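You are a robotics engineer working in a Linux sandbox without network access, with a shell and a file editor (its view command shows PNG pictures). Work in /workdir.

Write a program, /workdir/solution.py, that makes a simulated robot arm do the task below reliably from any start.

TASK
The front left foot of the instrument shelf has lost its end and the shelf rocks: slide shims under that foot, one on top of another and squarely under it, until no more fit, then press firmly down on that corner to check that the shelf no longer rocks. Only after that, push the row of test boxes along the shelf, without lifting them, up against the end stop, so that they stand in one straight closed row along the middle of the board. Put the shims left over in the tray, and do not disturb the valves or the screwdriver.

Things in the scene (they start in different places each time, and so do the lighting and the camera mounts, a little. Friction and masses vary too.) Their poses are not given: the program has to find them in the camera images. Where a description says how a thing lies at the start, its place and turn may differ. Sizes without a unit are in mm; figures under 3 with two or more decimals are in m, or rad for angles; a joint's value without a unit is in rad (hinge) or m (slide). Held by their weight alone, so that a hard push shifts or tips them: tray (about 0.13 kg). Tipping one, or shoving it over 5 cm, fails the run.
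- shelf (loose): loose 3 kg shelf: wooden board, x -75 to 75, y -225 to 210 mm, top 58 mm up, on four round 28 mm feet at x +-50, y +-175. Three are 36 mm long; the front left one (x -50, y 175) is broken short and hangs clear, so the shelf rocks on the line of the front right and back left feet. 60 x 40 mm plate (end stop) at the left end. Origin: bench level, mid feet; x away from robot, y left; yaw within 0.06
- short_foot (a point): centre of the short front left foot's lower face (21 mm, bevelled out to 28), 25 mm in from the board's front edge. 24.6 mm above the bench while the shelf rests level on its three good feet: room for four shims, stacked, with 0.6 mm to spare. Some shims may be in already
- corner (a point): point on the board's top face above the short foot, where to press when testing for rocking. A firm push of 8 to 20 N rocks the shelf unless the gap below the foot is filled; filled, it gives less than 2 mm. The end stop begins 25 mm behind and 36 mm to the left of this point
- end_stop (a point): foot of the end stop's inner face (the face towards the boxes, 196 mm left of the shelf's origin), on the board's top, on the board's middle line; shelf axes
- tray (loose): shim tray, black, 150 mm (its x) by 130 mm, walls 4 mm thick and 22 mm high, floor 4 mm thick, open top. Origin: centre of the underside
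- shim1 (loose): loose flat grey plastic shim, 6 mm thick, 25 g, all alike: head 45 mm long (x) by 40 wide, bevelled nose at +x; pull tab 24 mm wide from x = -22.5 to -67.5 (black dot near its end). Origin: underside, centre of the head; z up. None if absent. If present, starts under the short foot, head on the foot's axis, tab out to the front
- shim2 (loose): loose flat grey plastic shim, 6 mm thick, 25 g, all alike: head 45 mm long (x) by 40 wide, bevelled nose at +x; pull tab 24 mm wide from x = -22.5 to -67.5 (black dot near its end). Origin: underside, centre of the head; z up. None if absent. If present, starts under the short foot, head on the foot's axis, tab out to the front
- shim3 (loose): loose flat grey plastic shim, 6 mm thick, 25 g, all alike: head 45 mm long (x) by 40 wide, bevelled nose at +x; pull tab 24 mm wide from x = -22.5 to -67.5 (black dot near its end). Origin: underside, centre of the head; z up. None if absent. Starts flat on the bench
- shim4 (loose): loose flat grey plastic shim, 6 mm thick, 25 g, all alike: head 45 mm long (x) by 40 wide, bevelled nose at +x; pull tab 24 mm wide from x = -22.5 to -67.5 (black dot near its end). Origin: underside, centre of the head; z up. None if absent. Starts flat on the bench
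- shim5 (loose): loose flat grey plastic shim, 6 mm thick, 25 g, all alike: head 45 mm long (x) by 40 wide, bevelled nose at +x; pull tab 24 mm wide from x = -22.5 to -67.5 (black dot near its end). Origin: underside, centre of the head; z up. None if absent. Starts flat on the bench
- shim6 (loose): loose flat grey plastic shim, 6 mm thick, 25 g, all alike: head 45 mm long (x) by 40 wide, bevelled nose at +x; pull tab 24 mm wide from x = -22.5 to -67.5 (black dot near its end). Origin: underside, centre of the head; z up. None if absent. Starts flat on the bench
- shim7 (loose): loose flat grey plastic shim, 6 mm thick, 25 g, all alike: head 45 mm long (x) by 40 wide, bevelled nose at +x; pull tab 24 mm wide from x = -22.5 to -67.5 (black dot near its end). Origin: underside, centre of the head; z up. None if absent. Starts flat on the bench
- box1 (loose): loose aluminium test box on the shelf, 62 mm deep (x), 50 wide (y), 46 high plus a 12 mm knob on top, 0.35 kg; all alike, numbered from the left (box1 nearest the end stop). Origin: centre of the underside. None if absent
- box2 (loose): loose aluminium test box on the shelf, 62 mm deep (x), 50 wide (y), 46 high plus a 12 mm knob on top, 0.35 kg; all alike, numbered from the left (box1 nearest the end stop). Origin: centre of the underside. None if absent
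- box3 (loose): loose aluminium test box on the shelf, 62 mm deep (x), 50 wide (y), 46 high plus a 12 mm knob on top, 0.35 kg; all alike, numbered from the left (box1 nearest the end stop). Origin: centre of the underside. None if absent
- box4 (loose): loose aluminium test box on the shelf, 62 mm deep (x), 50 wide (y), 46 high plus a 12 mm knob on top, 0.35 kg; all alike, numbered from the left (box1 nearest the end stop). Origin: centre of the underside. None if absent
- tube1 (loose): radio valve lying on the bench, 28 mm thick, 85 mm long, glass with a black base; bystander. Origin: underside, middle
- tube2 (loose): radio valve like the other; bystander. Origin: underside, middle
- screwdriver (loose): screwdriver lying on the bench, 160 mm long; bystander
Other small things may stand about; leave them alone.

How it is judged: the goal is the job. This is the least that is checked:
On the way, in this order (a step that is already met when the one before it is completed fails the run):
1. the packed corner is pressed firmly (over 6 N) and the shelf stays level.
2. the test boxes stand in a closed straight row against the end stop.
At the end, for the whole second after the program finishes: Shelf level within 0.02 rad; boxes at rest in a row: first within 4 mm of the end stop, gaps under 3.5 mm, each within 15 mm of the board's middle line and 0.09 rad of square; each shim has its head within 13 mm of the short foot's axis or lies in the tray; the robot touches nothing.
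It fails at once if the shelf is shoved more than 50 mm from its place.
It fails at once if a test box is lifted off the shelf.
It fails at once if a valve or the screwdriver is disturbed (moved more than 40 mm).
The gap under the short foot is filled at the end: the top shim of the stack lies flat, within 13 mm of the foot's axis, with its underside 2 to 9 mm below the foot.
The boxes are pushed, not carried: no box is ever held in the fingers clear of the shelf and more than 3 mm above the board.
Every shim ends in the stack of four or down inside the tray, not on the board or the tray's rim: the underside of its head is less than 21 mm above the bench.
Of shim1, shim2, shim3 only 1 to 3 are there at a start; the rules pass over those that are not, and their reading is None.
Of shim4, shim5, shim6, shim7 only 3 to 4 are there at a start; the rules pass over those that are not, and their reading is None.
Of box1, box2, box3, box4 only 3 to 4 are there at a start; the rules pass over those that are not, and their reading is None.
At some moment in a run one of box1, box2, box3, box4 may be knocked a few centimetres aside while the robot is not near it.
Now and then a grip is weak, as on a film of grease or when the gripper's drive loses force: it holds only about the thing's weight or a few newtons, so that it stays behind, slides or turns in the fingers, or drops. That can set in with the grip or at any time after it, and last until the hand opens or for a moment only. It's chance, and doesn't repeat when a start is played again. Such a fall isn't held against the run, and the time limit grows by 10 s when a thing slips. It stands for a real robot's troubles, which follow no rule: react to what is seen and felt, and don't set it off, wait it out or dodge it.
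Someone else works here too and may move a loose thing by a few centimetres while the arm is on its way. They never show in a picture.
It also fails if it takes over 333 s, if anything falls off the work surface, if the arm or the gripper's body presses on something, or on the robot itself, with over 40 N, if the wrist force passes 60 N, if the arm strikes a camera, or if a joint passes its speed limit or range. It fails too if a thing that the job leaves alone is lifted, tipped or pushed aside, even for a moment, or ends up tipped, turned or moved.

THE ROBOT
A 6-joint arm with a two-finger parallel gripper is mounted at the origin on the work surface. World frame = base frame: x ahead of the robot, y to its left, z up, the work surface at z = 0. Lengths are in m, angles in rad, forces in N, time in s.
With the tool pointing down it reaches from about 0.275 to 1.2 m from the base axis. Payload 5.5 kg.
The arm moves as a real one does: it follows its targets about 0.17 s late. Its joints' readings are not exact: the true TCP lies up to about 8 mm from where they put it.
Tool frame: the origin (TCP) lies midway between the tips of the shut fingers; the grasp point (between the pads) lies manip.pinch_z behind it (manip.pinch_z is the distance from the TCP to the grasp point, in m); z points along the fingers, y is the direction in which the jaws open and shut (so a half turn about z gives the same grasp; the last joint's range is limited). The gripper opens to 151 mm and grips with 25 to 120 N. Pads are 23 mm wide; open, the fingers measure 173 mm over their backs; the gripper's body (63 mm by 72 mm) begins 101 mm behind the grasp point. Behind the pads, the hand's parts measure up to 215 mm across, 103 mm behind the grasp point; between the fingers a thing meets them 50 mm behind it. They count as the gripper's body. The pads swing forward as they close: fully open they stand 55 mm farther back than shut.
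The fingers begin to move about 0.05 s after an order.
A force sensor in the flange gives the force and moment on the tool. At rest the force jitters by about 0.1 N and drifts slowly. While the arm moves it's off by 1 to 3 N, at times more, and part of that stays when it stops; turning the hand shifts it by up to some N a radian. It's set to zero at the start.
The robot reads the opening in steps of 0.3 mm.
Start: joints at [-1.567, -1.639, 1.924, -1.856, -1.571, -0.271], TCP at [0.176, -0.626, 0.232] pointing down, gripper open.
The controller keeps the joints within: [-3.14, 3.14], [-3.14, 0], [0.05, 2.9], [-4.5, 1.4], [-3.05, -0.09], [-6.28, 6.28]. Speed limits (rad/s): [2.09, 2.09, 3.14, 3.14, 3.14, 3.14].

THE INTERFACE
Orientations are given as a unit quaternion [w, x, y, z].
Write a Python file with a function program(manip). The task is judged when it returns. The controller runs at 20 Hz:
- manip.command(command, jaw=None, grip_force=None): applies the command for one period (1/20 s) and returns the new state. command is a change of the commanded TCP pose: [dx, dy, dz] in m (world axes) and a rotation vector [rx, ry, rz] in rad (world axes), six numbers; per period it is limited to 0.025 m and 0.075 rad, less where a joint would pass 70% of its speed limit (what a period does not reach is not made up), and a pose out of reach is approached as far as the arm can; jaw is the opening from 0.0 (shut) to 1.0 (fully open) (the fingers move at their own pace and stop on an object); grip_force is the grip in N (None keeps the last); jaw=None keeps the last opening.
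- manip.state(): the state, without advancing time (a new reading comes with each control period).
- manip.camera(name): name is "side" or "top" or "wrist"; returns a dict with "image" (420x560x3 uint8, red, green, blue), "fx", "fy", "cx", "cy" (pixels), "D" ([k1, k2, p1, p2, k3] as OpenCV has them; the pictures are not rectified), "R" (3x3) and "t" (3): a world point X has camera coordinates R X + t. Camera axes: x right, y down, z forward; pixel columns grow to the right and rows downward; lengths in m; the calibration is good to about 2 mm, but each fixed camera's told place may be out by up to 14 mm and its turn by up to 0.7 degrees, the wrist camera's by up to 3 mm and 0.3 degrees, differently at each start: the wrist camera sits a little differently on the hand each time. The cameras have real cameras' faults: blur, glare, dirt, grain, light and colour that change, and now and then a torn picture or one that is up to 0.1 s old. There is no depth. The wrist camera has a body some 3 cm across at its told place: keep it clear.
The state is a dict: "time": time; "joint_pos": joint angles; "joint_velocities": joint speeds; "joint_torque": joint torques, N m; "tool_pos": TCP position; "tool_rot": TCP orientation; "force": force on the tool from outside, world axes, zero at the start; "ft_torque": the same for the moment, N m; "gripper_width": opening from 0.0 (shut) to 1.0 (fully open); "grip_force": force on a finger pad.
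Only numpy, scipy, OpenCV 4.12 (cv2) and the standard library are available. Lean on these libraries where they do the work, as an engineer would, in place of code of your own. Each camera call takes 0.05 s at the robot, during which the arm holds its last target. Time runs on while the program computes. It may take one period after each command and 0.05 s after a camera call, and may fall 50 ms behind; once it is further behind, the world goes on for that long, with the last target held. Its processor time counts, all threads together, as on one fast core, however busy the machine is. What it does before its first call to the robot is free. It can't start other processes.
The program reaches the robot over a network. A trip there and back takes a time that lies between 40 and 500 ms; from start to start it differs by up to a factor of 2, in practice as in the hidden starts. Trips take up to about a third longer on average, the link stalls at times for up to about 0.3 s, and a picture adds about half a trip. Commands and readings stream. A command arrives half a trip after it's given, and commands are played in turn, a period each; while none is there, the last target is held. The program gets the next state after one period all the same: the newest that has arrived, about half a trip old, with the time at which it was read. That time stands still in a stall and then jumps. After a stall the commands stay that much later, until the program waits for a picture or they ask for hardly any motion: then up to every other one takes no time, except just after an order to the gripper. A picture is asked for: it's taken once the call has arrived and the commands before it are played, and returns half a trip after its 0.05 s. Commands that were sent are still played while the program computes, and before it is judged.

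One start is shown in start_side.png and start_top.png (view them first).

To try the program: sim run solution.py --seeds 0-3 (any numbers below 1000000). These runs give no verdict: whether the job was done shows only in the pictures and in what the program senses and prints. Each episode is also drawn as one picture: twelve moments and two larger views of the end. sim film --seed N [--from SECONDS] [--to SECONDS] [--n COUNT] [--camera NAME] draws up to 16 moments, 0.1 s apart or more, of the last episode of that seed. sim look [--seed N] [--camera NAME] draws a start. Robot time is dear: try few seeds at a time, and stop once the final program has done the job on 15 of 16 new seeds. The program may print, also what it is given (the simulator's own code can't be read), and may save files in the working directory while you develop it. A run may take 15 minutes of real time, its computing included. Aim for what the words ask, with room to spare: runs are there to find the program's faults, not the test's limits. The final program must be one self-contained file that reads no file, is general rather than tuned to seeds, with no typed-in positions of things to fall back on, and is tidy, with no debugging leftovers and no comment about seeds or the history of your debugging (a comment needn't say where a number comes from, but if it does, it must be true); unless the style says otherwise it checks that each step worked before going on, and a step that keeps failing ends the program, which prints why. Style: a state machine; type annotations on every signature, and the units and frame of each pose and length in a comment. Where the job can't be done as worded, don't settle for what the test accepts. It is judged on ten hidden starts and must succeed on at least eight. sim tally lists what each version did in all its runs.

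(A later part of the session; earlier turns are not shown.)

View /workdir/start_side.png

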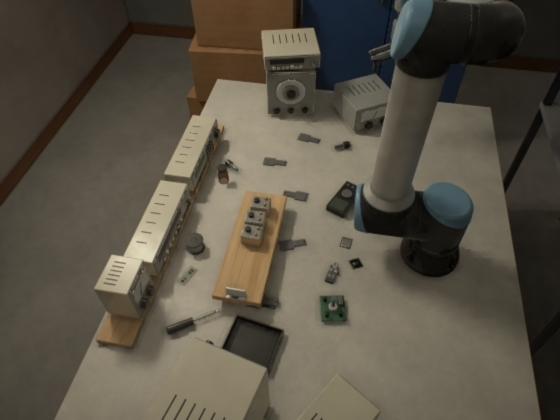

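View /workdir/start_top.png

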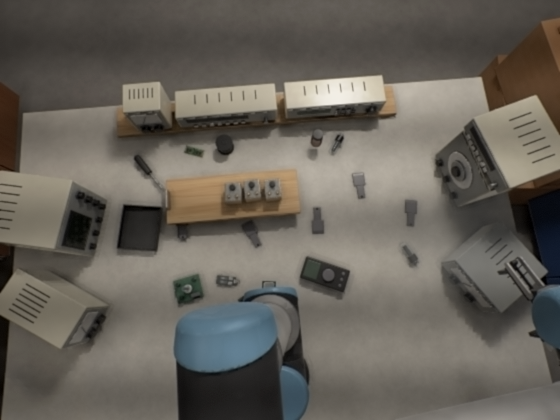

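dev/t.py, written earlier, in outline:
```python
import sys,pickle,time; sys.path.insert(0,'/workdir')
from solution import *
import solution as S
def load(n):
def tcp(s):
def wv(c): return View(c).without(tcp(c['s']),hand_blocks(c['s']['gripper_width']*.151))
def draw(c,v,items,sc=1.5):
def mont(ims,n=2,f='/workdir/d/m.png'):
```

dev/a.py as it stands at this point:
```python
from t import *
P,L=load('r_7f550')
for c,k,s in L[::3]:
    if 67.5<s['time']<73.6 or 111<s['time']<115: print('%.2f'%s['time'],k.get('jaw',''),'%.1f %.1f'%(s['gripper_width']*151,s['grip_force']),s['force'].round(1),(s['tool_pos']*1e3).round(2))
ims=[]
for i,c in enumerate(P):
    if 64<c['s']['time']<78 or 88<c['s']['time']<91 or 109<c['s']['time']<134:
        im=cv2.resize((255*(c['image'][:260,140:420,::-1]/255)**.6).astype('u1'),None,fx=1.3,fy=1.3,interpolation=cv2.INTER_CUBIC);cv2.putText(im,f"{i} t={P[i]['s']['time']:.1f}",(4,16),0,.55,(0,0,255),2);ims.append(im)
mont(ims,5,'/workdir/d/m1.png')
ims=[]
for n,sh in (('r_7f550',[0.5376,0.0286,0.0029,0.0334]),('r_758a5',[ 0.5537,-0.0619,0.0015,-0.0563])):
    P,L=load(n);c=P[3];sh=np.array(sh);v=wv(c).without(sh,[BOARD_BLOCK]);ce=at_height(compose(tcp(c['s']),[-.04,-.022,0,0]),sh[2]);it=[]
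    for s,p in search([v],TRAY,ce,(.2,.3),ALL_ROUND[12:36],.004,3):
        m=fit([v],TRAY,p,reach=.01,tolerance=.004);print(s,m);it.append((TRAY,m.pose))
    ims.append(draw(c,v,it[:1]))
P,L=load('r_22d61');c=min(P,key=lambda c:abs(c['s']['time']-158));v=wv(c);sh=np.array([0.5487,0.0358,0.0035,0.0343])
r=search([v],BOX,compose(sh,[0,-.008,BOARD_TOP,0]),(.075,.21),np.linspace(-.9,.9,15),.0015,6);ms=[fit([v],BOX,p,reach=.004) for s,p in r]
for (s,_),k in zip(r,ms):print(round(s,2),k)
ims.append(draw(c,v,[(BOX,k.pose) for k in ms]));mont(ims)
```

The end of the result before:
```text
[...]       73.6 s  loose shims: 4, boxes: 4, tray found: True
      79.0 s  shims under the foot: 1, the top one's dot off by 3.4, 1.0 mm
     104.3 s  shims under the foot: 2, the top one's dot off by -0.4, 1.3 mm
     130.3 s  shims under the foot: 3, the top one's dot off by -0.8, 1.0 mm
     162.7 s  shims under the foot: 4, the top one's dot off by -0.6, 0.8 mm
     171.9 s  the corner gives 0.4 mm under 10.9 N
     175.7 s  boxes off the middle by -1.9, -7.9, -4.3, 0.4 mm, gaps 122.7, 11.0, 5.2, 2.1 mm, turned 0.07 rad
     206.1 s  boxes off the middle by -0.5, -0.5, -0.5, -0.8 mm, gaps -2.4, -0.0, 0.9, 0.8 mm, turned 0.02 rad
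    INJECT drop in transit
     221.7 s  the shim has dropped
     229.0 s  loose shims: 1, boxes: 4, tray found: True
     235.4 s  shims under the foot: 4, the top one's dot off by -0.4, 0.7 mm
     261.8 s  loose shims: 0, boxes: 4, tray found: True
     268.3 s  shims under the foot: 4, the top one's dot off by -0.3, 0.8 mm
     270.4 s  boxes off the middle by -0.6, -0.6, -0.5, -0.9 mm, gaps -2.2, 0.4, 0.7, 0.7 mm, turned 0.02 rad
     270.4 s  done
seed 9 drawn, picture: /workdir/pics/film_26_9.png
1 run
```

```bash
cd /workdir/dev; cat > a.py <<'E'
from t import *
ims=[]
P,L=load('r_7956f')
sh=None
for c in P:
    t=c['s']['time']
    if 10<t<13 and sh is None:
        v=wv(c);sh=fit([v],BOARD,search([v],BOARD,np.array([.57,0,.004,0]),(.08,.1),np.linspace(-.06,.06,7),.003)[0][1]).pose
    if 60<t<66 or 95<t<101:
        v=wv(c).without(sh,[BOARD_BLOCK]);r=search([v],SHIM,compose(sh,[-.1,.175,0,0]),(.07,.07),ALL_ROUND,.0025,5);ms=[fit([v],SHIM,p) for s,p in r]
        print(t)
        for (s,_),k in zip(r[:2],ms):print('  ',round(s,2),relative(sh,k.pose),k.support,k.quality,k.seen)
        ims.append(draw(c,v,[(SHIM,ms[0].pose)],1.1))
P,L=load('r_22d61')
for c,k,s in L[::4]:
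    if 37.5<s['time']<46.3: print('%.2f'%s['time'],'%.1f %.1f'%(s['gripper_width']*151,s['grip_force']),s['force'].round(1),(s['tool_pos']*1e3).round(1))
ims+=[draw(c,wv(c),[],1.1) for c in P if 38<c['s']['time']<46.2][-2:]
mont(ims,3)
E
python3 a.py
```

View /workdir/d/m.png

```text
64.0
   0.62 [-0.1043  0.1767  0.      0.0164] [0.8776 0.8684 1.    ] 0.897196261682243 1.0
   0.49 [-0.1796  0.2362 -0.     -2.9845] [0.4082 0.3947 0.9   ] 0.4953271028037383 1.0
65.6417
   0.63 [-0.1041  0.1756  0.     -0.0081] [0.8776 1.     1.    ] 0.9439252336448598 1.0
   0.51 [-0.1786  0.2358 -0.     -2.9773] [0.5306 0.2368 0.85  ] 0.48598130841121495 1.0
95.95
   0.63 [-0.1039  0.1647  0.     -0.1718] [0.5714 0.9211 1.    ] 0.7757009345794392 1.0
   0.55 [-0.1792  0.2341 -0.     -3.1055] [0.4286 0.7895 0.7   ] 0.6074766355140186 1.0
97.3583
   0.62 [-0.1033  0.1754  0.     -0.0103] [0.7755 0.9211 1.    ] 0.8691588785046729 1.0
   0.49 [-0.1786  0.2364  0.     -2.9859] [0.4286 0.3684 0.85  ] 0.48598130841121495 1.0
99.95
   0.54 [-0.1043  0.1646  0.     -0.1732] [0.4889 0.8684 1.    ] 0.7281553398058253 0.9626168224299065
   0.5 [-0.1629  0.1589  0.      1.8513] [0.3889 0.6842 1.    ] 0.6382978723404256 0.8785046728971962
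37.62 21.1 35.1 [-2.7  5.4 -1.4] [381.3   2.1   4.7]
37.83 21.1 35.2 [-2.4  4.5 -1.8] [381.2   2.1  15.8]
38.02 21.1 35.2 [-2.9  5.3  0.1] [381.6   1.9  36.1]
38.23 21.1 35.2 [-1.7  5.5 -0.5] [378.7   1.8  43.4]
38.42 21.1 35.2 [-3.2  5.2 -1.1] [369.2   1.6  44.1]
38.62 21.1 35.2 [-2.4  5.  -1.3] [366.2   1.6  54. ]
38.83 21.1 35.2 [-2.4  5.2  0.2] [366.4   1.4  70.6]
39.02 21.1 35.2 [-2.4  5.4 -0.4] [366.2   1.5  73.6]
39.53 21.1 35.2 [-2.7  5.2 -0.8] [366.1   1.5  73.9]
39.73 21.1 35.2 [-2.6  5.4 -0.8] [365.7   1.5  73.9]
39.93 21.1 35.2 [-2.7  3.6 -0.7] [364.2  10.6  73.9]
40.13 21.1 35.2 [-3.   3.8  0.4] [363.3  53.6  74. ]
40.33 21.1 35.2 [-2.8  4.1 -0.8] [361.5 118.3  74. ]
40.53 21.1 35.2 [-1.9  7.1 -1.6] [359.  177.6  74.1]
40.73 21.1 35.2 [-1.9  5.4 -1.1] [361.4 202.5  73.9]
40.93 21.1 35.2 [-1.9  4.5 -0.8] [366.  205.9  73.9]
41.75 21.1 35.2 [-2.6  4.3 -0.7] [366.6 206.3  73.9]
41.95 21.1 35.2 [-2.3  4.7 -0.5] [366.6 206.3  73.8]
42.15 21.1 35.2 [-3.1  5.2  0.6] [368.6 206.4  68.9]
42.35 21.1 35.2 [-1.9  4.6 -1.4] [374.4 206.6  52.1]
42.55 21.1 35.2 [-2.   4.9 -1.3] [379.  206.8  38.1]
42.75 21.1 35.2 [-2.4  4.7 -0.5] [380.1 206.9  35. ]
43.27 21.1 34.9 [-1.9  4.9 -0.2] [380.3 206.9  34.7]
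43.47 21.1 34.9 [-2.3  4.9 -0.3] [380.3 206.9  34.7]
43.67 21.1 34.9 [-1.9  4.9 -0.4] [380.3 206.9  34.7]
43.87 21.1 34.9 [-2.2  5.1 -0.2] [380.5 206.9  34.3]
44.07 21.1 34.9 [-2.   5.1 -0.3] [381.2 207.   30.7]
44.27 21.1 34.9 [-2.1  4.7 -0.5] [382.4 207.   23.9]
44.47 21.1 35.7 [-4.2  4.8  6.7] [383.9 207.1  17.3]
44.67 21.1 35.8 [-3.7  4.9  6.2] [384.6 207.1  13.7]
44.87 21.1 35.8 [-3.6  4.9  6.7] [384.8 207.1  13.1]
45.07 21.1 35.8 [-3.6  4.9  6.3] [384.8 207.1  13.1]
45.27 21.1 35.8 [-3.6  4.7  6.4] [384.8 207.1  13.1]
45.47 21.1 35.8 [-3.6  4.9  6.4] [384.8 207.1  13.1]
45.67 21.1 35.8 [-3.7  5.   6.4] [384.8 207.1  13.1]
45.87 21.1 35.8 [-3.8  5.   6.2] [384.8 207.1  13.1]
46.07 21.1 35.8 [-3.8  5.   6.5] [384.8 207.1  13.1]
46.27 21.1 35.8 [-3.8  4.8  6.2] [384.8 207.1  13.1]
```

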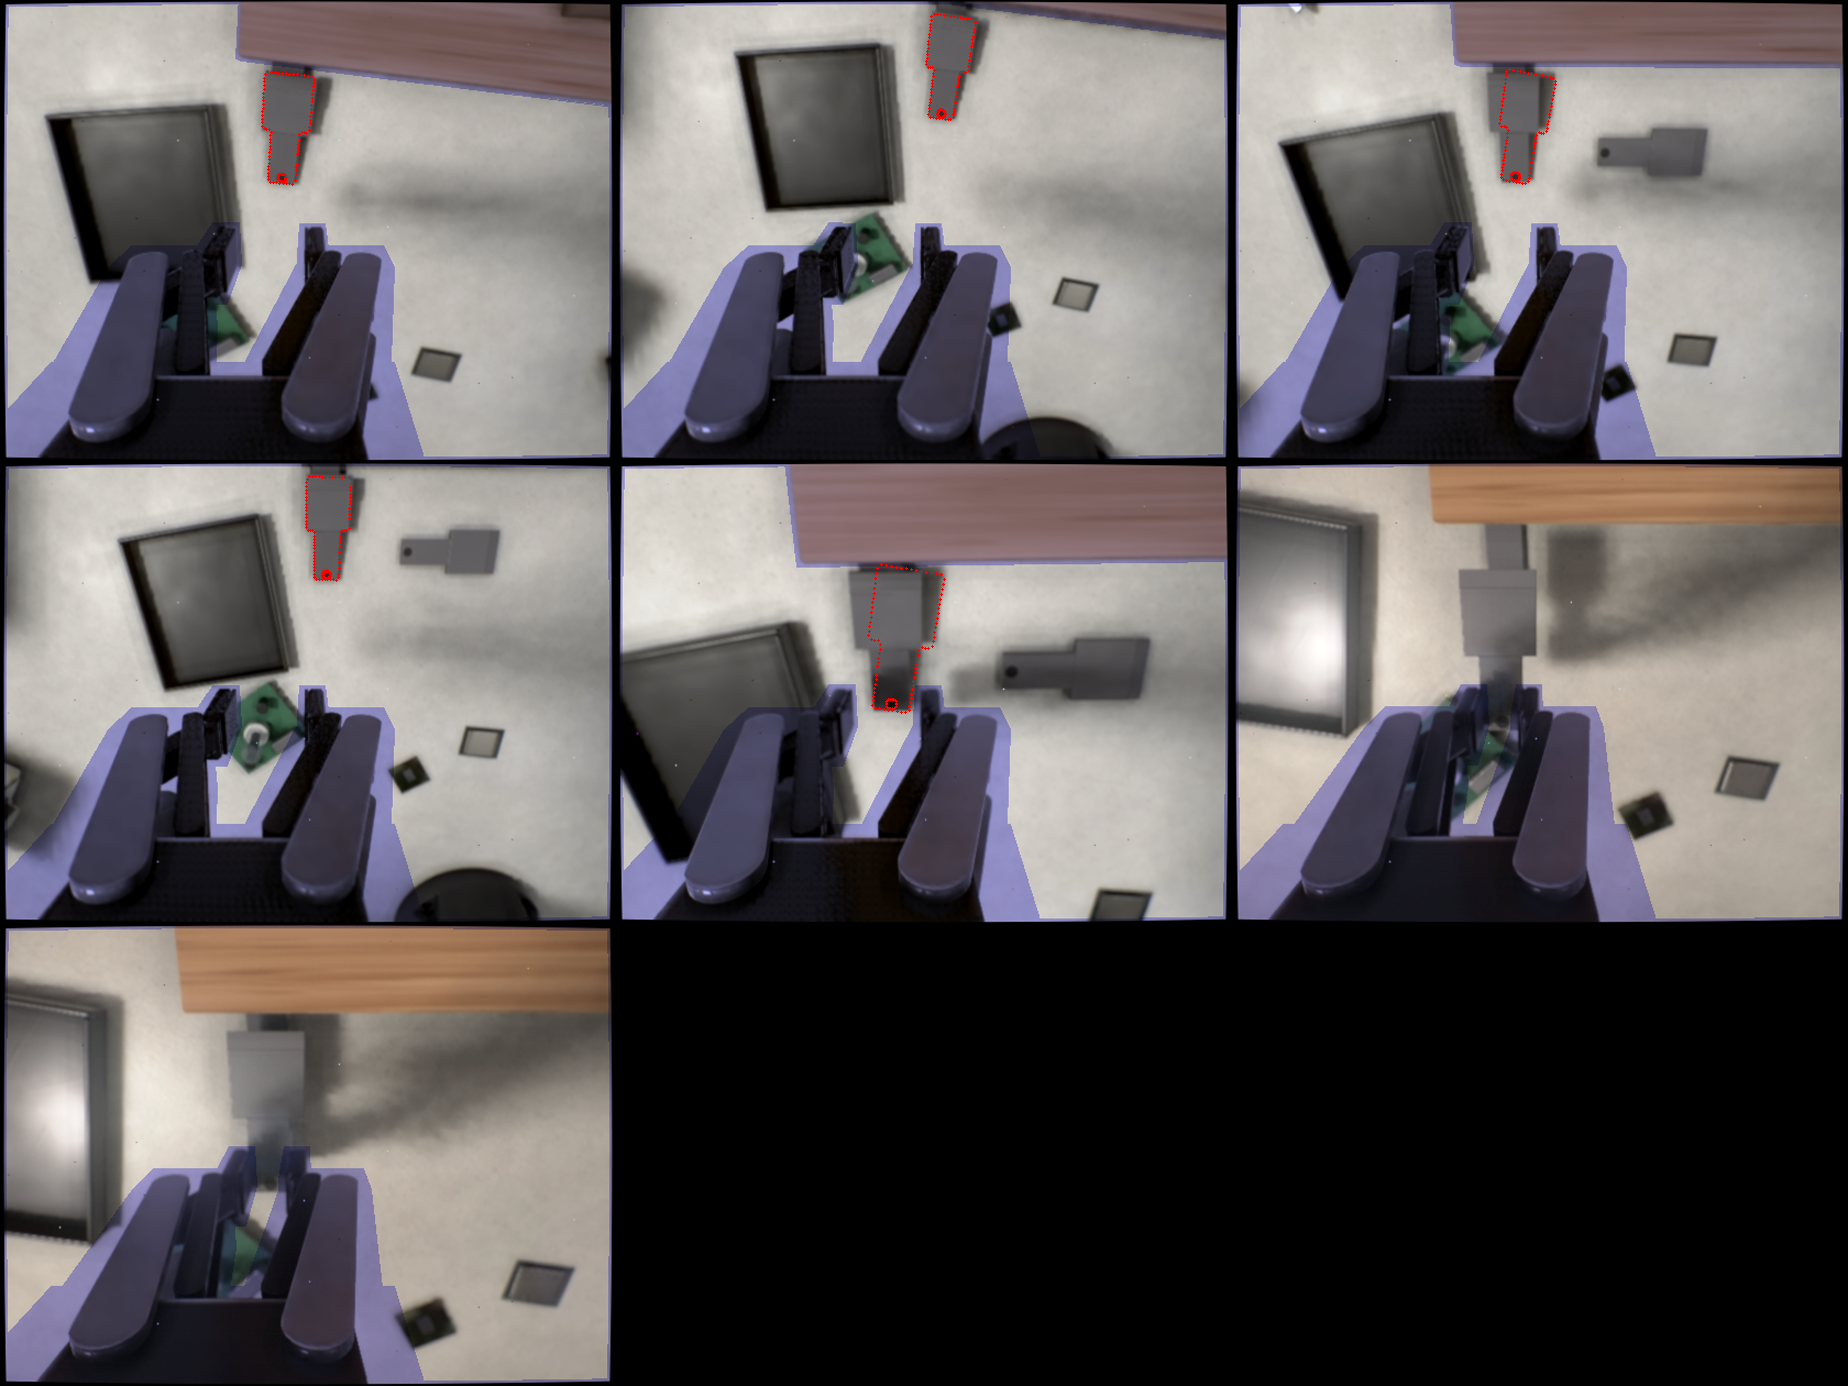

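```bash
cd /workdir && sed -n 1,430p solution.py
```

```bash
cd /workdir && sed -n 431,850p solution.py
```

```bash
cd /workdir && sed -n 851,1300p solution.py; sim tally
```

```text
"""Shim the shelf's short foot, test the corner, close up the row of boxes, stow the spare shims.

Lengths are in m, angles in rad, forces in N, times in s. A pose is [x, y, z, yaw] with z up; the
tool always points straight down. Frames:
  world  the robot's base frame, as the joint readings give it
  hand   origin at the TCP, x towards the wrist camera, jaws opening along y
  shelf, shim, box, tray  as in the task's description
Things are found by fitting their known outlines to the pictures; heights are settled by touch.
"""
from __future__ import annotations

import copy
import itertools
from collections import Counter
from dataclasses import dataclass, replace
from enum import Enum, auto
from typing import Any, Callable, Sequence

import cv2
import numpy as np
from scipy.ndimage import maximum_filter
from scipy.optimize import least_squares
from scipy.spatial.transform import Rotation

Array = np.ndarray
Numbers = Sequence[float] | Array

# Shelf frame, m.
BOARD_FRONT, BOARD_BACK, BOARD_RIGHT, BOARD_LEFT = -0.075, 0.075, -0.225, 0.210
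BOARD_UNDERSIDE, BOARD_TOP = 0.036, 0.058
FOOT_X, FOOT_Y, FOOT_RADIUS = -0.050, 0.175, 0.014
CORNER_X, CORNER_Y = -0.055, 0.160
STOP_Y = 0.196
LANE_X = -0.185  # TCP line on which a held shim can turn clear of the board and of any box that overhangs it

# Shim frame, m.
NOSE_X, NECK_X, TAB_END_X, DOT_X = 0.0225, -0.0225, -0.0675, -0.0628
SHIM_THICKNESS, HEAD_WIDTH, TAB_WIDTH = 0.006, 0.040, 0.024
SHIM_MIDDLE_X = (NOSE_X + TAB_END_X) / 2
FULL_STACK = 4

BOX_DEPTH, BOX_WIDTH, BOX_HEIGHT = 0.062, 0.050, 0.046  # m along the box's x, y, z
TRAY_LENGTH, TRAY_WIDTH, TRAY_WALL, TRAY_FLOOR = 0.150, 0.130, 0.022, 0.004  # m; x, y, z, z

# Hand frame, m.
MAX_OPENING, FINGER_LINK = 0.151, 0.080
PAD_HALF_WIDTH, PAD_THICKNESS, PAD_LENGTH = 0.0115, 0.011, 0.037
FINGER_FLEX = 0.000083  # m/N by which the opening reads short under load
GRIP_FORCE, SQUEEZE = 35.0, 0.004  # N; m that the jaws are ordered beyond a thing's width
CAMERA_X, CAMERA_Y = 0.090, -0.022

# TCP heights above the bench, m.
SURVEY_Z, ROW_VIEW_Z, HOVER_Z, CARRY_Z, CLOSE_VIEW_Z = 0.33, 0.25, 0.135, 0.070, 0.030
TIP_GAP = 0.0007  # fingertips above the underside of a held shim
SLIDE_GAP = 0.0003  # between the last shim and the one that it slides over

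PERIOD, TIME_LIMIT = 0.05, 333.0  # s
REACH_CENTRE, REACH_EXTENT = np.array([0.65, 0, 0, 0]), (0.38, 0.6)  # world pose; m, +-x and +-y: the arm's reach
TRAVEL_SPEED, TURN_SPEED = 0.35, 1.2  # m/s, rad/s


class Failure(Exception):
    """The job cannot go on."""


# ---------------------------------------------------------------------------- geometry

def wrap(angle: float) -> float:
    return (angle + np.pi) % (2 * np.pi) - np.pi


def turn(yaw: float) -> Array:
    """2x2 rotation matrix."""
    return np.array([[np.cos(yaw), -np.sin(yaw)], [np.sin(yaw), np.cos(yaw)]])


def compose(frame: Numbers, pose: Numbers) -> Array:
    """A pose given in `frame`, expressed in the frame's parent."""
    result = np.add(frame, pose, dtype=float)
    result[:2] = frame[:2] + turn(frame[3]) @ pose[:2]
    return result


def relative(frame: Numbers, pose: Numbers) -> Array:
    """A pose given in the parent of `frame`, expressed in `frame`."""
    offset = np.subtract(pose, frame, dtype=float)
    return np.array([*turn(-frame[3]) @ offset[:2], offset[2], wrap(offset[3])])


def invert(pose: Numbers) -> Array:
    return relative(pose, np.zeros(4))


def at_height(pose: Array, z: float) -> Array:
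    return np.array([pose[0], pose[1], z, pose[3]])


def place(frame: Array, points: Array) -> Array:
    """Points (N x 2 or N x 3, m) given in `frame`, expressed in the frame's parent."""
    result = points + frame[:points.shape[1]]
    result[:, :2] = frame[:2] + points[:, :2] @ turn(frame[3]).T
    return result


def block(xs: Numbers, ys: Numbers, zs: Numbers) -> Array:
    """All points (N x 3) with the given coordinates."""
    return np.array(list(itertools.product(xs, ys, zs)))


def distance_to(points: Array, low: Numbers, high: Numbers) -> float:
    """Least level distance (m, negative inside) from points to the rectangle between two corners (m)."""
    outside = np.maximum(low - points[:, :2], points[:, :2] - high)
    return float(np.min(np.linalg.norm(outside.clip(min=0), axis=1) + outside.max(axis=1).clip(max=0)))


def board_distance(points: Array) -> float:
    """Least level distance (m) from shelf-frame points to the board."""
    return distance_to(points, (BOARD_FRONT, BOARD_RIGHT), (BOARD_BACK, BOARD_LEFT))


def in_mm(lengths: Array) -> str:
    """Lengths (m) as text."""
    return ", ".join(f"{1000 * length:.1f}" for length in lengths) + " mm"


def tip_rise(opening: float) -> float:
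    """Height (m) of the fingertips above the TCP at a jaw opening (m)."""
    return FINGER_LINK - np.sqrt(FINGER_LINK ** 2 - (opening / 2) ** 2)


# ---------------------------------------------------------------------------- outlines

class Cue(Enum):
    """How the inside of an outline differs from what lies around it."""
    DARK = auto()
    SLATE = auto()  # darker and bluer, which tells a shim from a shadow
    YELLOW = auto()
    GREY = auto()


@dataclass(frozen=True)
class Outline:
    """Upright wall of a thing. A camera sees its lower rim where it faces the wall, else its upper."""
    points: Array  # N x 2, m, the thing's frame
    normals: Array  # N x 2, outward
    low: float  # m, the thing's frame
    high: float  # m, the thing's frame
    cue: Cue
    fringe: float = 0.0  # m by which its shadow may widen it


Shape = tuple[Outline, ...]


def walls(corners: Sequence[Numbers], low: float, high: float, cue: Cue, spacing: float = 0.003) -> Outline:
    """Outline along corners (m, the thing's frame) listed anticlockwise."""
    points, normals = [], []
    for start, end in itertools.pairwise(np.array(corners, dtype=float)):
        length = np.linalg.norm(end - start)
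        along = (end - start) / length
        steps = np.linspace(0.002, length - 0.002, max(2, round(length / spacing)))
        points += [start + step * along for step in steps]
        normals += [[along[1], -along[0]]] * len(steps)
    return Outline(np.array(points), np.array(normals), low, high, cue)


def rectangle(length: float, width: float) -> list[tuple[float, float]]:
    """Closed anticlockwise corner list (m) about the origin."""
    x, y = length / 2, width / 2
    return [(x, y), (-x, y), (-x, -y), (x, -y), (x, y)]


def circle(x: float, y: float, radius: float, low: float, high: float, cue: Cue, count: int) -> Outline:
    """Outline of an upright cylinder (m, the thing's frame)."""
    angles = np.linspace(0, 2 * np.pi, count, endpoint=False)
    normals = np.column_stack([np.cos(angles), np.sin(angles)])
    return Outline([x, y] + radius * normals, normals, low, high, cue)


def board_edge(start: Numbers, end: Numbers, spacing: float) -> Outline:
    return walls([start, end], BOARD_UNDERSIDE, BOARD_TOP, Cue.YELLOW, spacing)


BOARD: Shape = (  # front edge, left edge in front of the end stop, the other edges
    board_edge((BOARD_FRONT, BOARD_LEFT), (BOARD_FRONT, BOARD_RIGHT), 0.006),
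    board_edge((-0.036, BOARD_LEFT), (BOARD_FRONT, BOARD_LEFT), 0.002),
    board_edge((BOARD_FRONT, BOARD_RIGHT), (BOARD_BACK, BOARD_RIGHT), 0.004),
    board_edge((BOARD_BACK, BOARD_RIGHT), (BOARD_BACK, BOARD_LEFT), 0.008),
    board_edge((BOARD_BACK, BOARD_LEFT), (0.036, BOARD_LEFT), 0.003))
BOARD_BLOCK = block((BOARD_FRONT - 0.002, BOARD_BACK + 0.002), (BOARD_RIGHT - 0.002, BOARD_LEFT + 0.002),
                    (BOARD_UNDERSIDE, BOARD_TOP))

TAB_CORNERS = [(NECK_X, TAB_WIDTH / 2), (TAB_END_X, TAB_WIDTH / 2),
               (TAB_END_X, -TAB_WIDTH / 2), (NECK_X, -TAB_WIDTH / 2)]
HEAD_CORNERS = [(NECK_X, -TAB_WIDTH / 2), (NECK_X, -HEAD_WIDTH / 2), (NOSE_X, -HEAD_WIDTH / 2),
                (NOSE_X, HEAD_WIDTH / 2), (NECK_X, HEAD_WIDTH / 2), (NECK_X, TAB_WIDTH / 2)]
HEAD = replace(walls(HEAD_CORNERS, 0.0, SHIM_THICKNESS - 0.001, Cue.SLATE), fringe=0.004)
TAB = replace(walls(TAB_CORNERS, 0.0, SHIM_THICKNESS, Cue.SLATE), fringe=0.004)
DOT = circle(DOT_X, 0.0, 0.0035, SHIM_THICKNESS, SHIM_THICKNESS, Cue.DARK, 20)
SHIM: Shape = (HEAD, TAB, DOT)
SHIM_POINTS = np.vstack([HEAD.points, TAB.points])
SHIM_BLOCK = block((TAB_END_X, NOSE_X + 0.004), (-0.024, 0.024), (0.0, SHIM_THICKNESS))

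BOX: Shape = (  # lid, knob, two brass posts
    walls(rectangle(BOX_DEPTH, BOX_WIDTH), BOX_HEIGHT, BOX_HEIGHT, Cue.GREY, 0.004),
    circle(0.012, 0.0, 0.009, BOX_HEIGHT, BOX_HEIGHT + 0.012, Cue.DARK, 28),
    *(circle(-0.018, y, 0.004, BOX_HEIGHT, BOX_HEIGHT + 0.010, Cue.YELLOW, 12) for y in (-0.013, 0.013)))

TRAY: Shape = (walls(rectangle(TRAY_LENGTH, TRAY_WIDTH), 0.0, TRAY_WALL, Cue.DARK, 0.005),)


def pad_shape(opening: float) -> Shape:
    """The pads' inner and camera-side faces (hand frame) at a jaw opening (m)."""
    x, inner, outer, low = PAD_HALF_WIDTH - 0.001, opening / 2, opening / 2 + PAD_THICKNESS, tip_rise(opening)
    lines = ([(x, inner), (x, outer)], [(x, -outer), (x, -inner)],
             [(0.0, inner), (x, inner)], [(x, -inner), (0.0, -inner)])
    return tuple(walls(line, low, low + PAD_LENGTH, Cue.DARK, 0.001) for line in lines)


def hand_blocks(opening: float) -> list[Array]:
    """Convex point sets (m, hand frame) that together cover the gripper at a jaw opening (m)."""
    half, rise = opening / 2, tip_rise(opening)
    blocks = [block((-0.021, 0.021), (-0.045, 0.045), (0.135, 0.170))]
    for side in (-1, 1):
        pad = block((-0.013, 0.013), (side * (half - 0.002), side * (half + 0.013)), (rise - 0.002, rise + 0.045))
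        knuckle = block((-0.021, 0.021), (side * (half + 0.002), side * (half + 0.037)), (rise + 0.052, rise + 0.075))
        root = block((-0.021, 0.021), (side * 0.006, side * 0.040), (0.135, 0.155))
        blocks += [pad, np.vstack([knuckle, root])]
    return blocks


# ---------------------------------------------------------------------------- vision

class View:
    """An undistorted picture, split into cue images, with its camera's world pose."""

    def __init__(self, shot: dict[str, Any], shift: Numbers = (0.0, 0.0, 0.0)) -> None:
        """`shift` (m, world) corrects the camera's told place."""
        lens = np.array([[shot["fx"], 0, shot["cx"]], [0, shot["fy"], shot["cy"]], [0, 0, 1]])
        self.focal = shot["fx"]
        self.centre = -shot["R"].T @ shot["t"] + shift  # m, world
        self.matrix = lens @ np.column_stack([shot["R"], -shot["R"] @ self.centre])
        image = cv2.undistort(cv2.medianBlur(shot["image"], 3), lens, shot["D"]).astype(np.float32)
        inside = cv2.undistort(np.full(image.shape[:2], 255, np.uint8), lens, shot["D"]) == 255
        self.clear = cv2.erode(inside.astype(np.uint8), np.ones((5, 5)), borderValue=0)
        soft = np.log(cv2.GaussianBlur(image, (0, 0), 1.0) + 8)
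        warmth = soft[..., 0] - soft[..., 2]
        yellow = np.clip((warmth - np.percentile(warmth[::4, ::4], 30) - 0.08) / 0.35, 0, 1).astype(np.float32)
        dark = -np.log(cv2.GaussianBlur(image.mean(axis=2), (0, 0), 0.7) + 8)
        blueness = np.median(warmth[::4, ::4][yellow[::4, ::4] == 0]) - warmth
        slate = (dark + 4 * np.clip(blueness, -0.08, 0.2)).astype(np.float32)
        self.cues = {Cue.DARK: dark, Cue.SLATE: slate, Cue.YELLOW: yellow, Cue.GREY: -yellow}

    def project(self, points: Array) -> Array:
        """Pixels of world points (... x 3, m)."""
        rays = points @ self.matrix[:, :3].T + self.matrix[:, 3]
        return (rays[..., :2] / rays[..., 2:]).astype(np.float32)

    def without(self, frame: Array, blocks: Sequence[Array]) -> View:
        """This view less what the convex point sets (m, in the world pose `frame`) cover."""
        view = copy.copy(self)
        view.clear = self.clear.copy()
        for points in blocks:
            hull = cv2.convexHull(self.project(place(frame, points)))
            cv2.fillConvexPoly(view.clear, hull.round().astype(np.int32), 0)
        return view

    def slopes(self, cue: Cue, corner: Array, size: tuple[int, int], cell: float) -> Array:
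        """Soft unit gradients (2 x rows x columns) on a level grid that starts at the world pose `corner`."""
        plane = np.zeros((4, 3))
        plane[:2, :2] = turn(corner[3]) * cell
        plane[:, 2] = [*corner[:3], 1]
        grid, clear = (cv2.warpPerspective(image, self.matrix @ plane, size, flags=cv2.WARP_INVERSE_MAP | mode)
                       for image, mode in ((self.cues[cue], cv2.INTER_LINEAR), (self.clear, cv2.INTER_NEAREST)))
        slope = np.array(np.gradient(cv2.GaussianBlur(grid, (0, 0), 1.0))[::-1])
        softness = 0.04 if cue is Cue.DARK else 0.07
        return slope / np.sqrt((slope ** 2).sum(axis=0) + softness ** 2) * cv2.erode(clear, np.ones((5, 5)))

    def edges(self, outline: Outline, pose: Array, reach: float) -> tuple[Array, Array, Array]:
        """Look up to `reach` (m) either side of each visible outline point for the picture's edge.

        Returns the edges' outward offsets (m), their contrasts, and the offsets' derivatives by the pose.
        """
        points, normals = place(pose, outline.points), outline.normals @ turn(pose[3]).T
        outward = np.sum((points - self.centre[:2]) * normals, axis=1)
        heights = pose[2] + np.where(outward < 0, outline.low, outline.high)
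        step = np.linalg.norm(self.centre - [*points.mean(axis=0), heights.mean()]) / self.focal / 3
        count = int(reach / step) + 4
        offsets = np.arange(-count, count + 1) * step
        across = np.pad(normals, ((0, 0), (0, 1)))[:, None] * offsets[:, None]
        pixels = self.project(np.column_stack([points, heights])[:, None] + across)
        profile = cv2.remap(self.cues[outline.cue], pixels, None, cv2.INTER_LINEAR)
        clear = cv2.remap(self.clear, pixels, None, cv2.INTER_NEAREST)
        clear = clear[:, :-8] & clear[:, 8:]
        contrast, offsets = (profile[:, :-8] - profile[:, 8:]) * clear, offsets[4:-4]
        best = np.argmax(contrast * (1 - 0.4 * (offsets / reach) ** 2), axis=1)
        arms = points - pose[:2]
        derivatives = np.column_stack([normals, outward / (self.centre[2] - heights),
                                       arms[:, 0] * normals[:, 1] - arms[:, 1] * normals[:, 0]])
        seen = clear[:, count - 4] > 0
        return offsets[best][seen], contrast[np.arange(len(best)), best][seen], derivatives[seen]


@dataclass
class Match:
    pose: Array  # world
    support: Array  # for each outline, the share of its visible points that lie on an edge
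    quality: float  # the same share over the whole shape
    seen: float  # share of the shape's points that are visible
    contrast: float  # median step in the cue across the visible points


LEVEL = (0.02, 0.02, 1e-5, 0.5)  # m, m, m, rad: prior spreads for a pose of known height
ANY_HEIGHT = (0.02, 0.02, 0.01, 0.5)
MIN_CONTRAST = 0.05


def fit(views: Sequence[View], shape: Shape, guess: Array, spread: Numbers = LEVEL, reach: float = 0.006,
        tolerance: float = 0.002) -> Match:
    """Refine a world pose so that the shape's outlines lie on edges (`reach`, `tolerance` in m)."""
    pose = guess.copy()
    for span in (reach, max(reach / 2, 0.003), 0.003):
        found = [view.edges(outline, pose, span) for outline in shape for view in views]
        offsets, contrasts, derivatives = map(np.concatenate, zip(*found))
        strong = contrasts > MIN_CONTRAST
        system = np.vstack([derivatives[strong] / 0.0007, np.diag(1 / np.array(spread))])
        wanted = np.concatenate([offsets[strong] / 0.0007, (guess - pose) / spread])
        start = np.linalg.lstsq(system, wanted, rcond=None)[0]
        pose += least_squares(lambda change: system @ change - wanted, start, lambda _: system,
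                              loss="cauchy", x_scale="jac", max_nfev=12).x
    hits, contrasts = [], []
    for outline in shape:
        found = [view.edges(outline, pose, 2 * tolerance + outline.fringe) for view in views]
        offsets, contrast, _ = map(np.concatenate, zip(*found))
        floor = max(MIN_CONTRAST, 0.25 * np.median(contrast)) if len(contrast) else 0.0
        hits.append((offsets > -tolerance) & (offsets < tolerance + outline.fringe) & (contrast > floor))
        contrasts += list(contrast)
    visible, total = len(contrasts), len(views) * sum(len(outline.points) for outline in shape)
    return Match(pose, np.array([hit.sum() / max(len(hit), 1) for hit in hits]),
                 sum(hit.sum() for hit in hits) / max(visible, 1), visible / total, np.median(contrasts or [0.0]))


def search(views: Sequence[View], shape: Shape, centre: Array, extent: Numbers, yaws: Numbers, cell: float,
           limit: int = 1) -> list[tuple[float, Array]]:
    """Best (score, world pose) pairs within `extent` (m, +-x, +-y) and `yaws` of the world pose `centre`."""
    middle = np.vstack([outline.points for outline in shape]).mean(axis=0)
    radius = int(max(np.linalg.norm(outline.points - middle, axis=1).max() for outline in shape) / cell) + 2
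    columns, rows = (2 * (int(half / cell) + radius) + 1 for half in extent)
    corner = compose(centre, [middle[0] - columns // 2 * cell, middle[1] - rows // 2 * cell, 0, 0])
    layers: dict[tuple[Cue, float], list[Outline]] = {}
    for outline in shape:
        layers.setdefault((outline.cue, round((outline.low + outline.high) / 2, 3)), []).append(outline)
    scores = np.zeros((len(yaws), rows - 2 * radius, columns - 2 * radius), np.float32)
    for (cue, height), outlines in layers.items():
        per_view = [view.slopes(cue, corner + [0, 0, height, 0], (columns, rows), cell) for view in views]
        slopes = np.dstack(np.mean(per_view, axis=0)).astype(np.float32)
        points = np.vstack([outline.points for outline in outlines]) - middle
        normals = np.vstack([outline.normals for outline in outlines])
        for score, yaw in zip(scores, yaws):
            template = np.zeros((2 * radius + 1, 2 * radius + 1, 2), np.float32)
            cells = np.round(points @ turn(yaw).T / cell).astype(int) + radius
            np.add.at(template, (cells[:, 1], cells[:, 0]), -normals @ turn(yaw).T)
            score += cv2.matchTemplate(slopes, template, cv2.TM_CCORR)
    best = scores.max(axis=0) / sum(len(outline.points) for outline in shape)
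    peaks = np.argwhere(best == maximum_filter(best, 2 * int(0.02 / cell) + 1))
    results = []
    for row, column in sorted(peaks, key=lambda peak: -best[tuple(peak)])[:limit]:
        spot = [(column + radius) * cell, (row + radius) * cell, 0, yaws[scores[:, row, column].argmax()]]
        results.append((float(best[row, column]), compose(compose(corner, spot), [*-middle, 0, 0])))
    return results


ALL_ROUND = np.linspace(-np.pi, np.pi, 48, endpoint=False)  # rad
SLIGHT_TURNS = np.linspace(-0.4, 0.4, 9)  # rad


def find_shims(view: View, centre: Array, extent: Numbers, limit: int) -> list[Match]:
    """Shims lying within `extent` (m, +-x, +-y) of the world pose `centre`, at its height."""
    matches = [fit([view], SHIM, pose) for score, pose in search([view], SHIM, centre, extent, ALL_ROUND, 0.0025, limit)
               if score > 0.35]
    return [match for match in matches if match.seen > 0.55 and match.support[:2].min() > 0.7 and match.quality > 0.77]


def find_top_shim(views: Sequence[View], seat: Array) -> Array | None:
    """World pose of the top shim of the stack, from its dot alone; `seat` is the world pose of a first shim.

    The yaw is taken to be the seat's, since the tabs below blur the top one's outline.
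    """
    centres = [compose(seat, [-0.02, 0, layer * SHIM_THICKNESS, 0]) for layer in range(FULL_STACK)]
    guesses = [pose for centre in centres for _, pose in search(views, (DOT,), centre, (0.045, 0.025), [0.0], 0.001, 2)]
    dots = [fit(views, (DOT,), guess, (0.02, 0.02, 0.02, 1e-5), reach=0.003, tolerance=0.0012) for guess in guesses]
    dots = [dot for dot in dots if dot.quality > 0.75 and dot.contrast > 0.1 and -0.008 < dot.pose[2] - seat[2] < 0.025]
    return max(dots, key=lambda dot: dot.quality ** 2 * dot.contrast).pose if dots else None


def shows_tab(views: Sequence[View], seat: Array) -> bool:
    """Whether a tab's outline shows at the world pose of a first shim in the stack."""
    score, _ = search(views, (TAB,), seat, (0.01, 0.015), np.linspace(-0.2, 0.2, 5), 0.001)[0]
    return score > 0.45


def clutter(view: View, frame: Array, low: Numbers, high: Numbers) -> float:
    """Share of a rectangle (corners in m, in the world pose `frame`) that shows sharp edges."""
    cell = 0.0015
    columns, rows = (np.subtract(high, low) / cell).astype(int)
    slopes = view.slopes(Cue.DARK, compose(frame, [*low, 0, 0]), (columns, rows), cell)
    return float(np.mean(np.linalg.norm(slopes, axis=0) > 0.75))


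def find_boxes(view: View, centre: Array, extent: Numbers, limit: int) -> list[Array]:
    """World poses of the boxes within `extent` (m, +-x, +-y) of the world pose `centre`, at its height."""
    boxes: list[Array] = []
    for score, pose in search([view], BOX, centre, extent, np.linspace(-0.9, 0.9, 15), 0.0015, limit):
        if score > 0.3 and all(np.linalg.norm(pose[:2] - box[:2]) > BOX_WIDTH - 0.006 for box in boxes):
            match = fit([view], BOX, pose, reach=0.004)
            if match.support[1:].mean() > 0.55:
                boxes.append(match.pose)
    return boxes


def find_tray(view: View, centre: Array, extent: Numbers, yaws: Numbers) -> tuple[float, Array] | None:
    """Score and world pose of the tray, if it lies within `extent` (m, +-x, +-y) and `yaws` of `centre`."""
    score, pose = search([view], TRAY, centre, extent, yaws, 0.004)[0]
    match = fit([view], TRAY, pose, reach=0.008)
    return (score, match.pose) if score > max(0.35, 0.68 * match.seen) else None


# ---------------------------------------------------------------------------- arm

class Arm:
```

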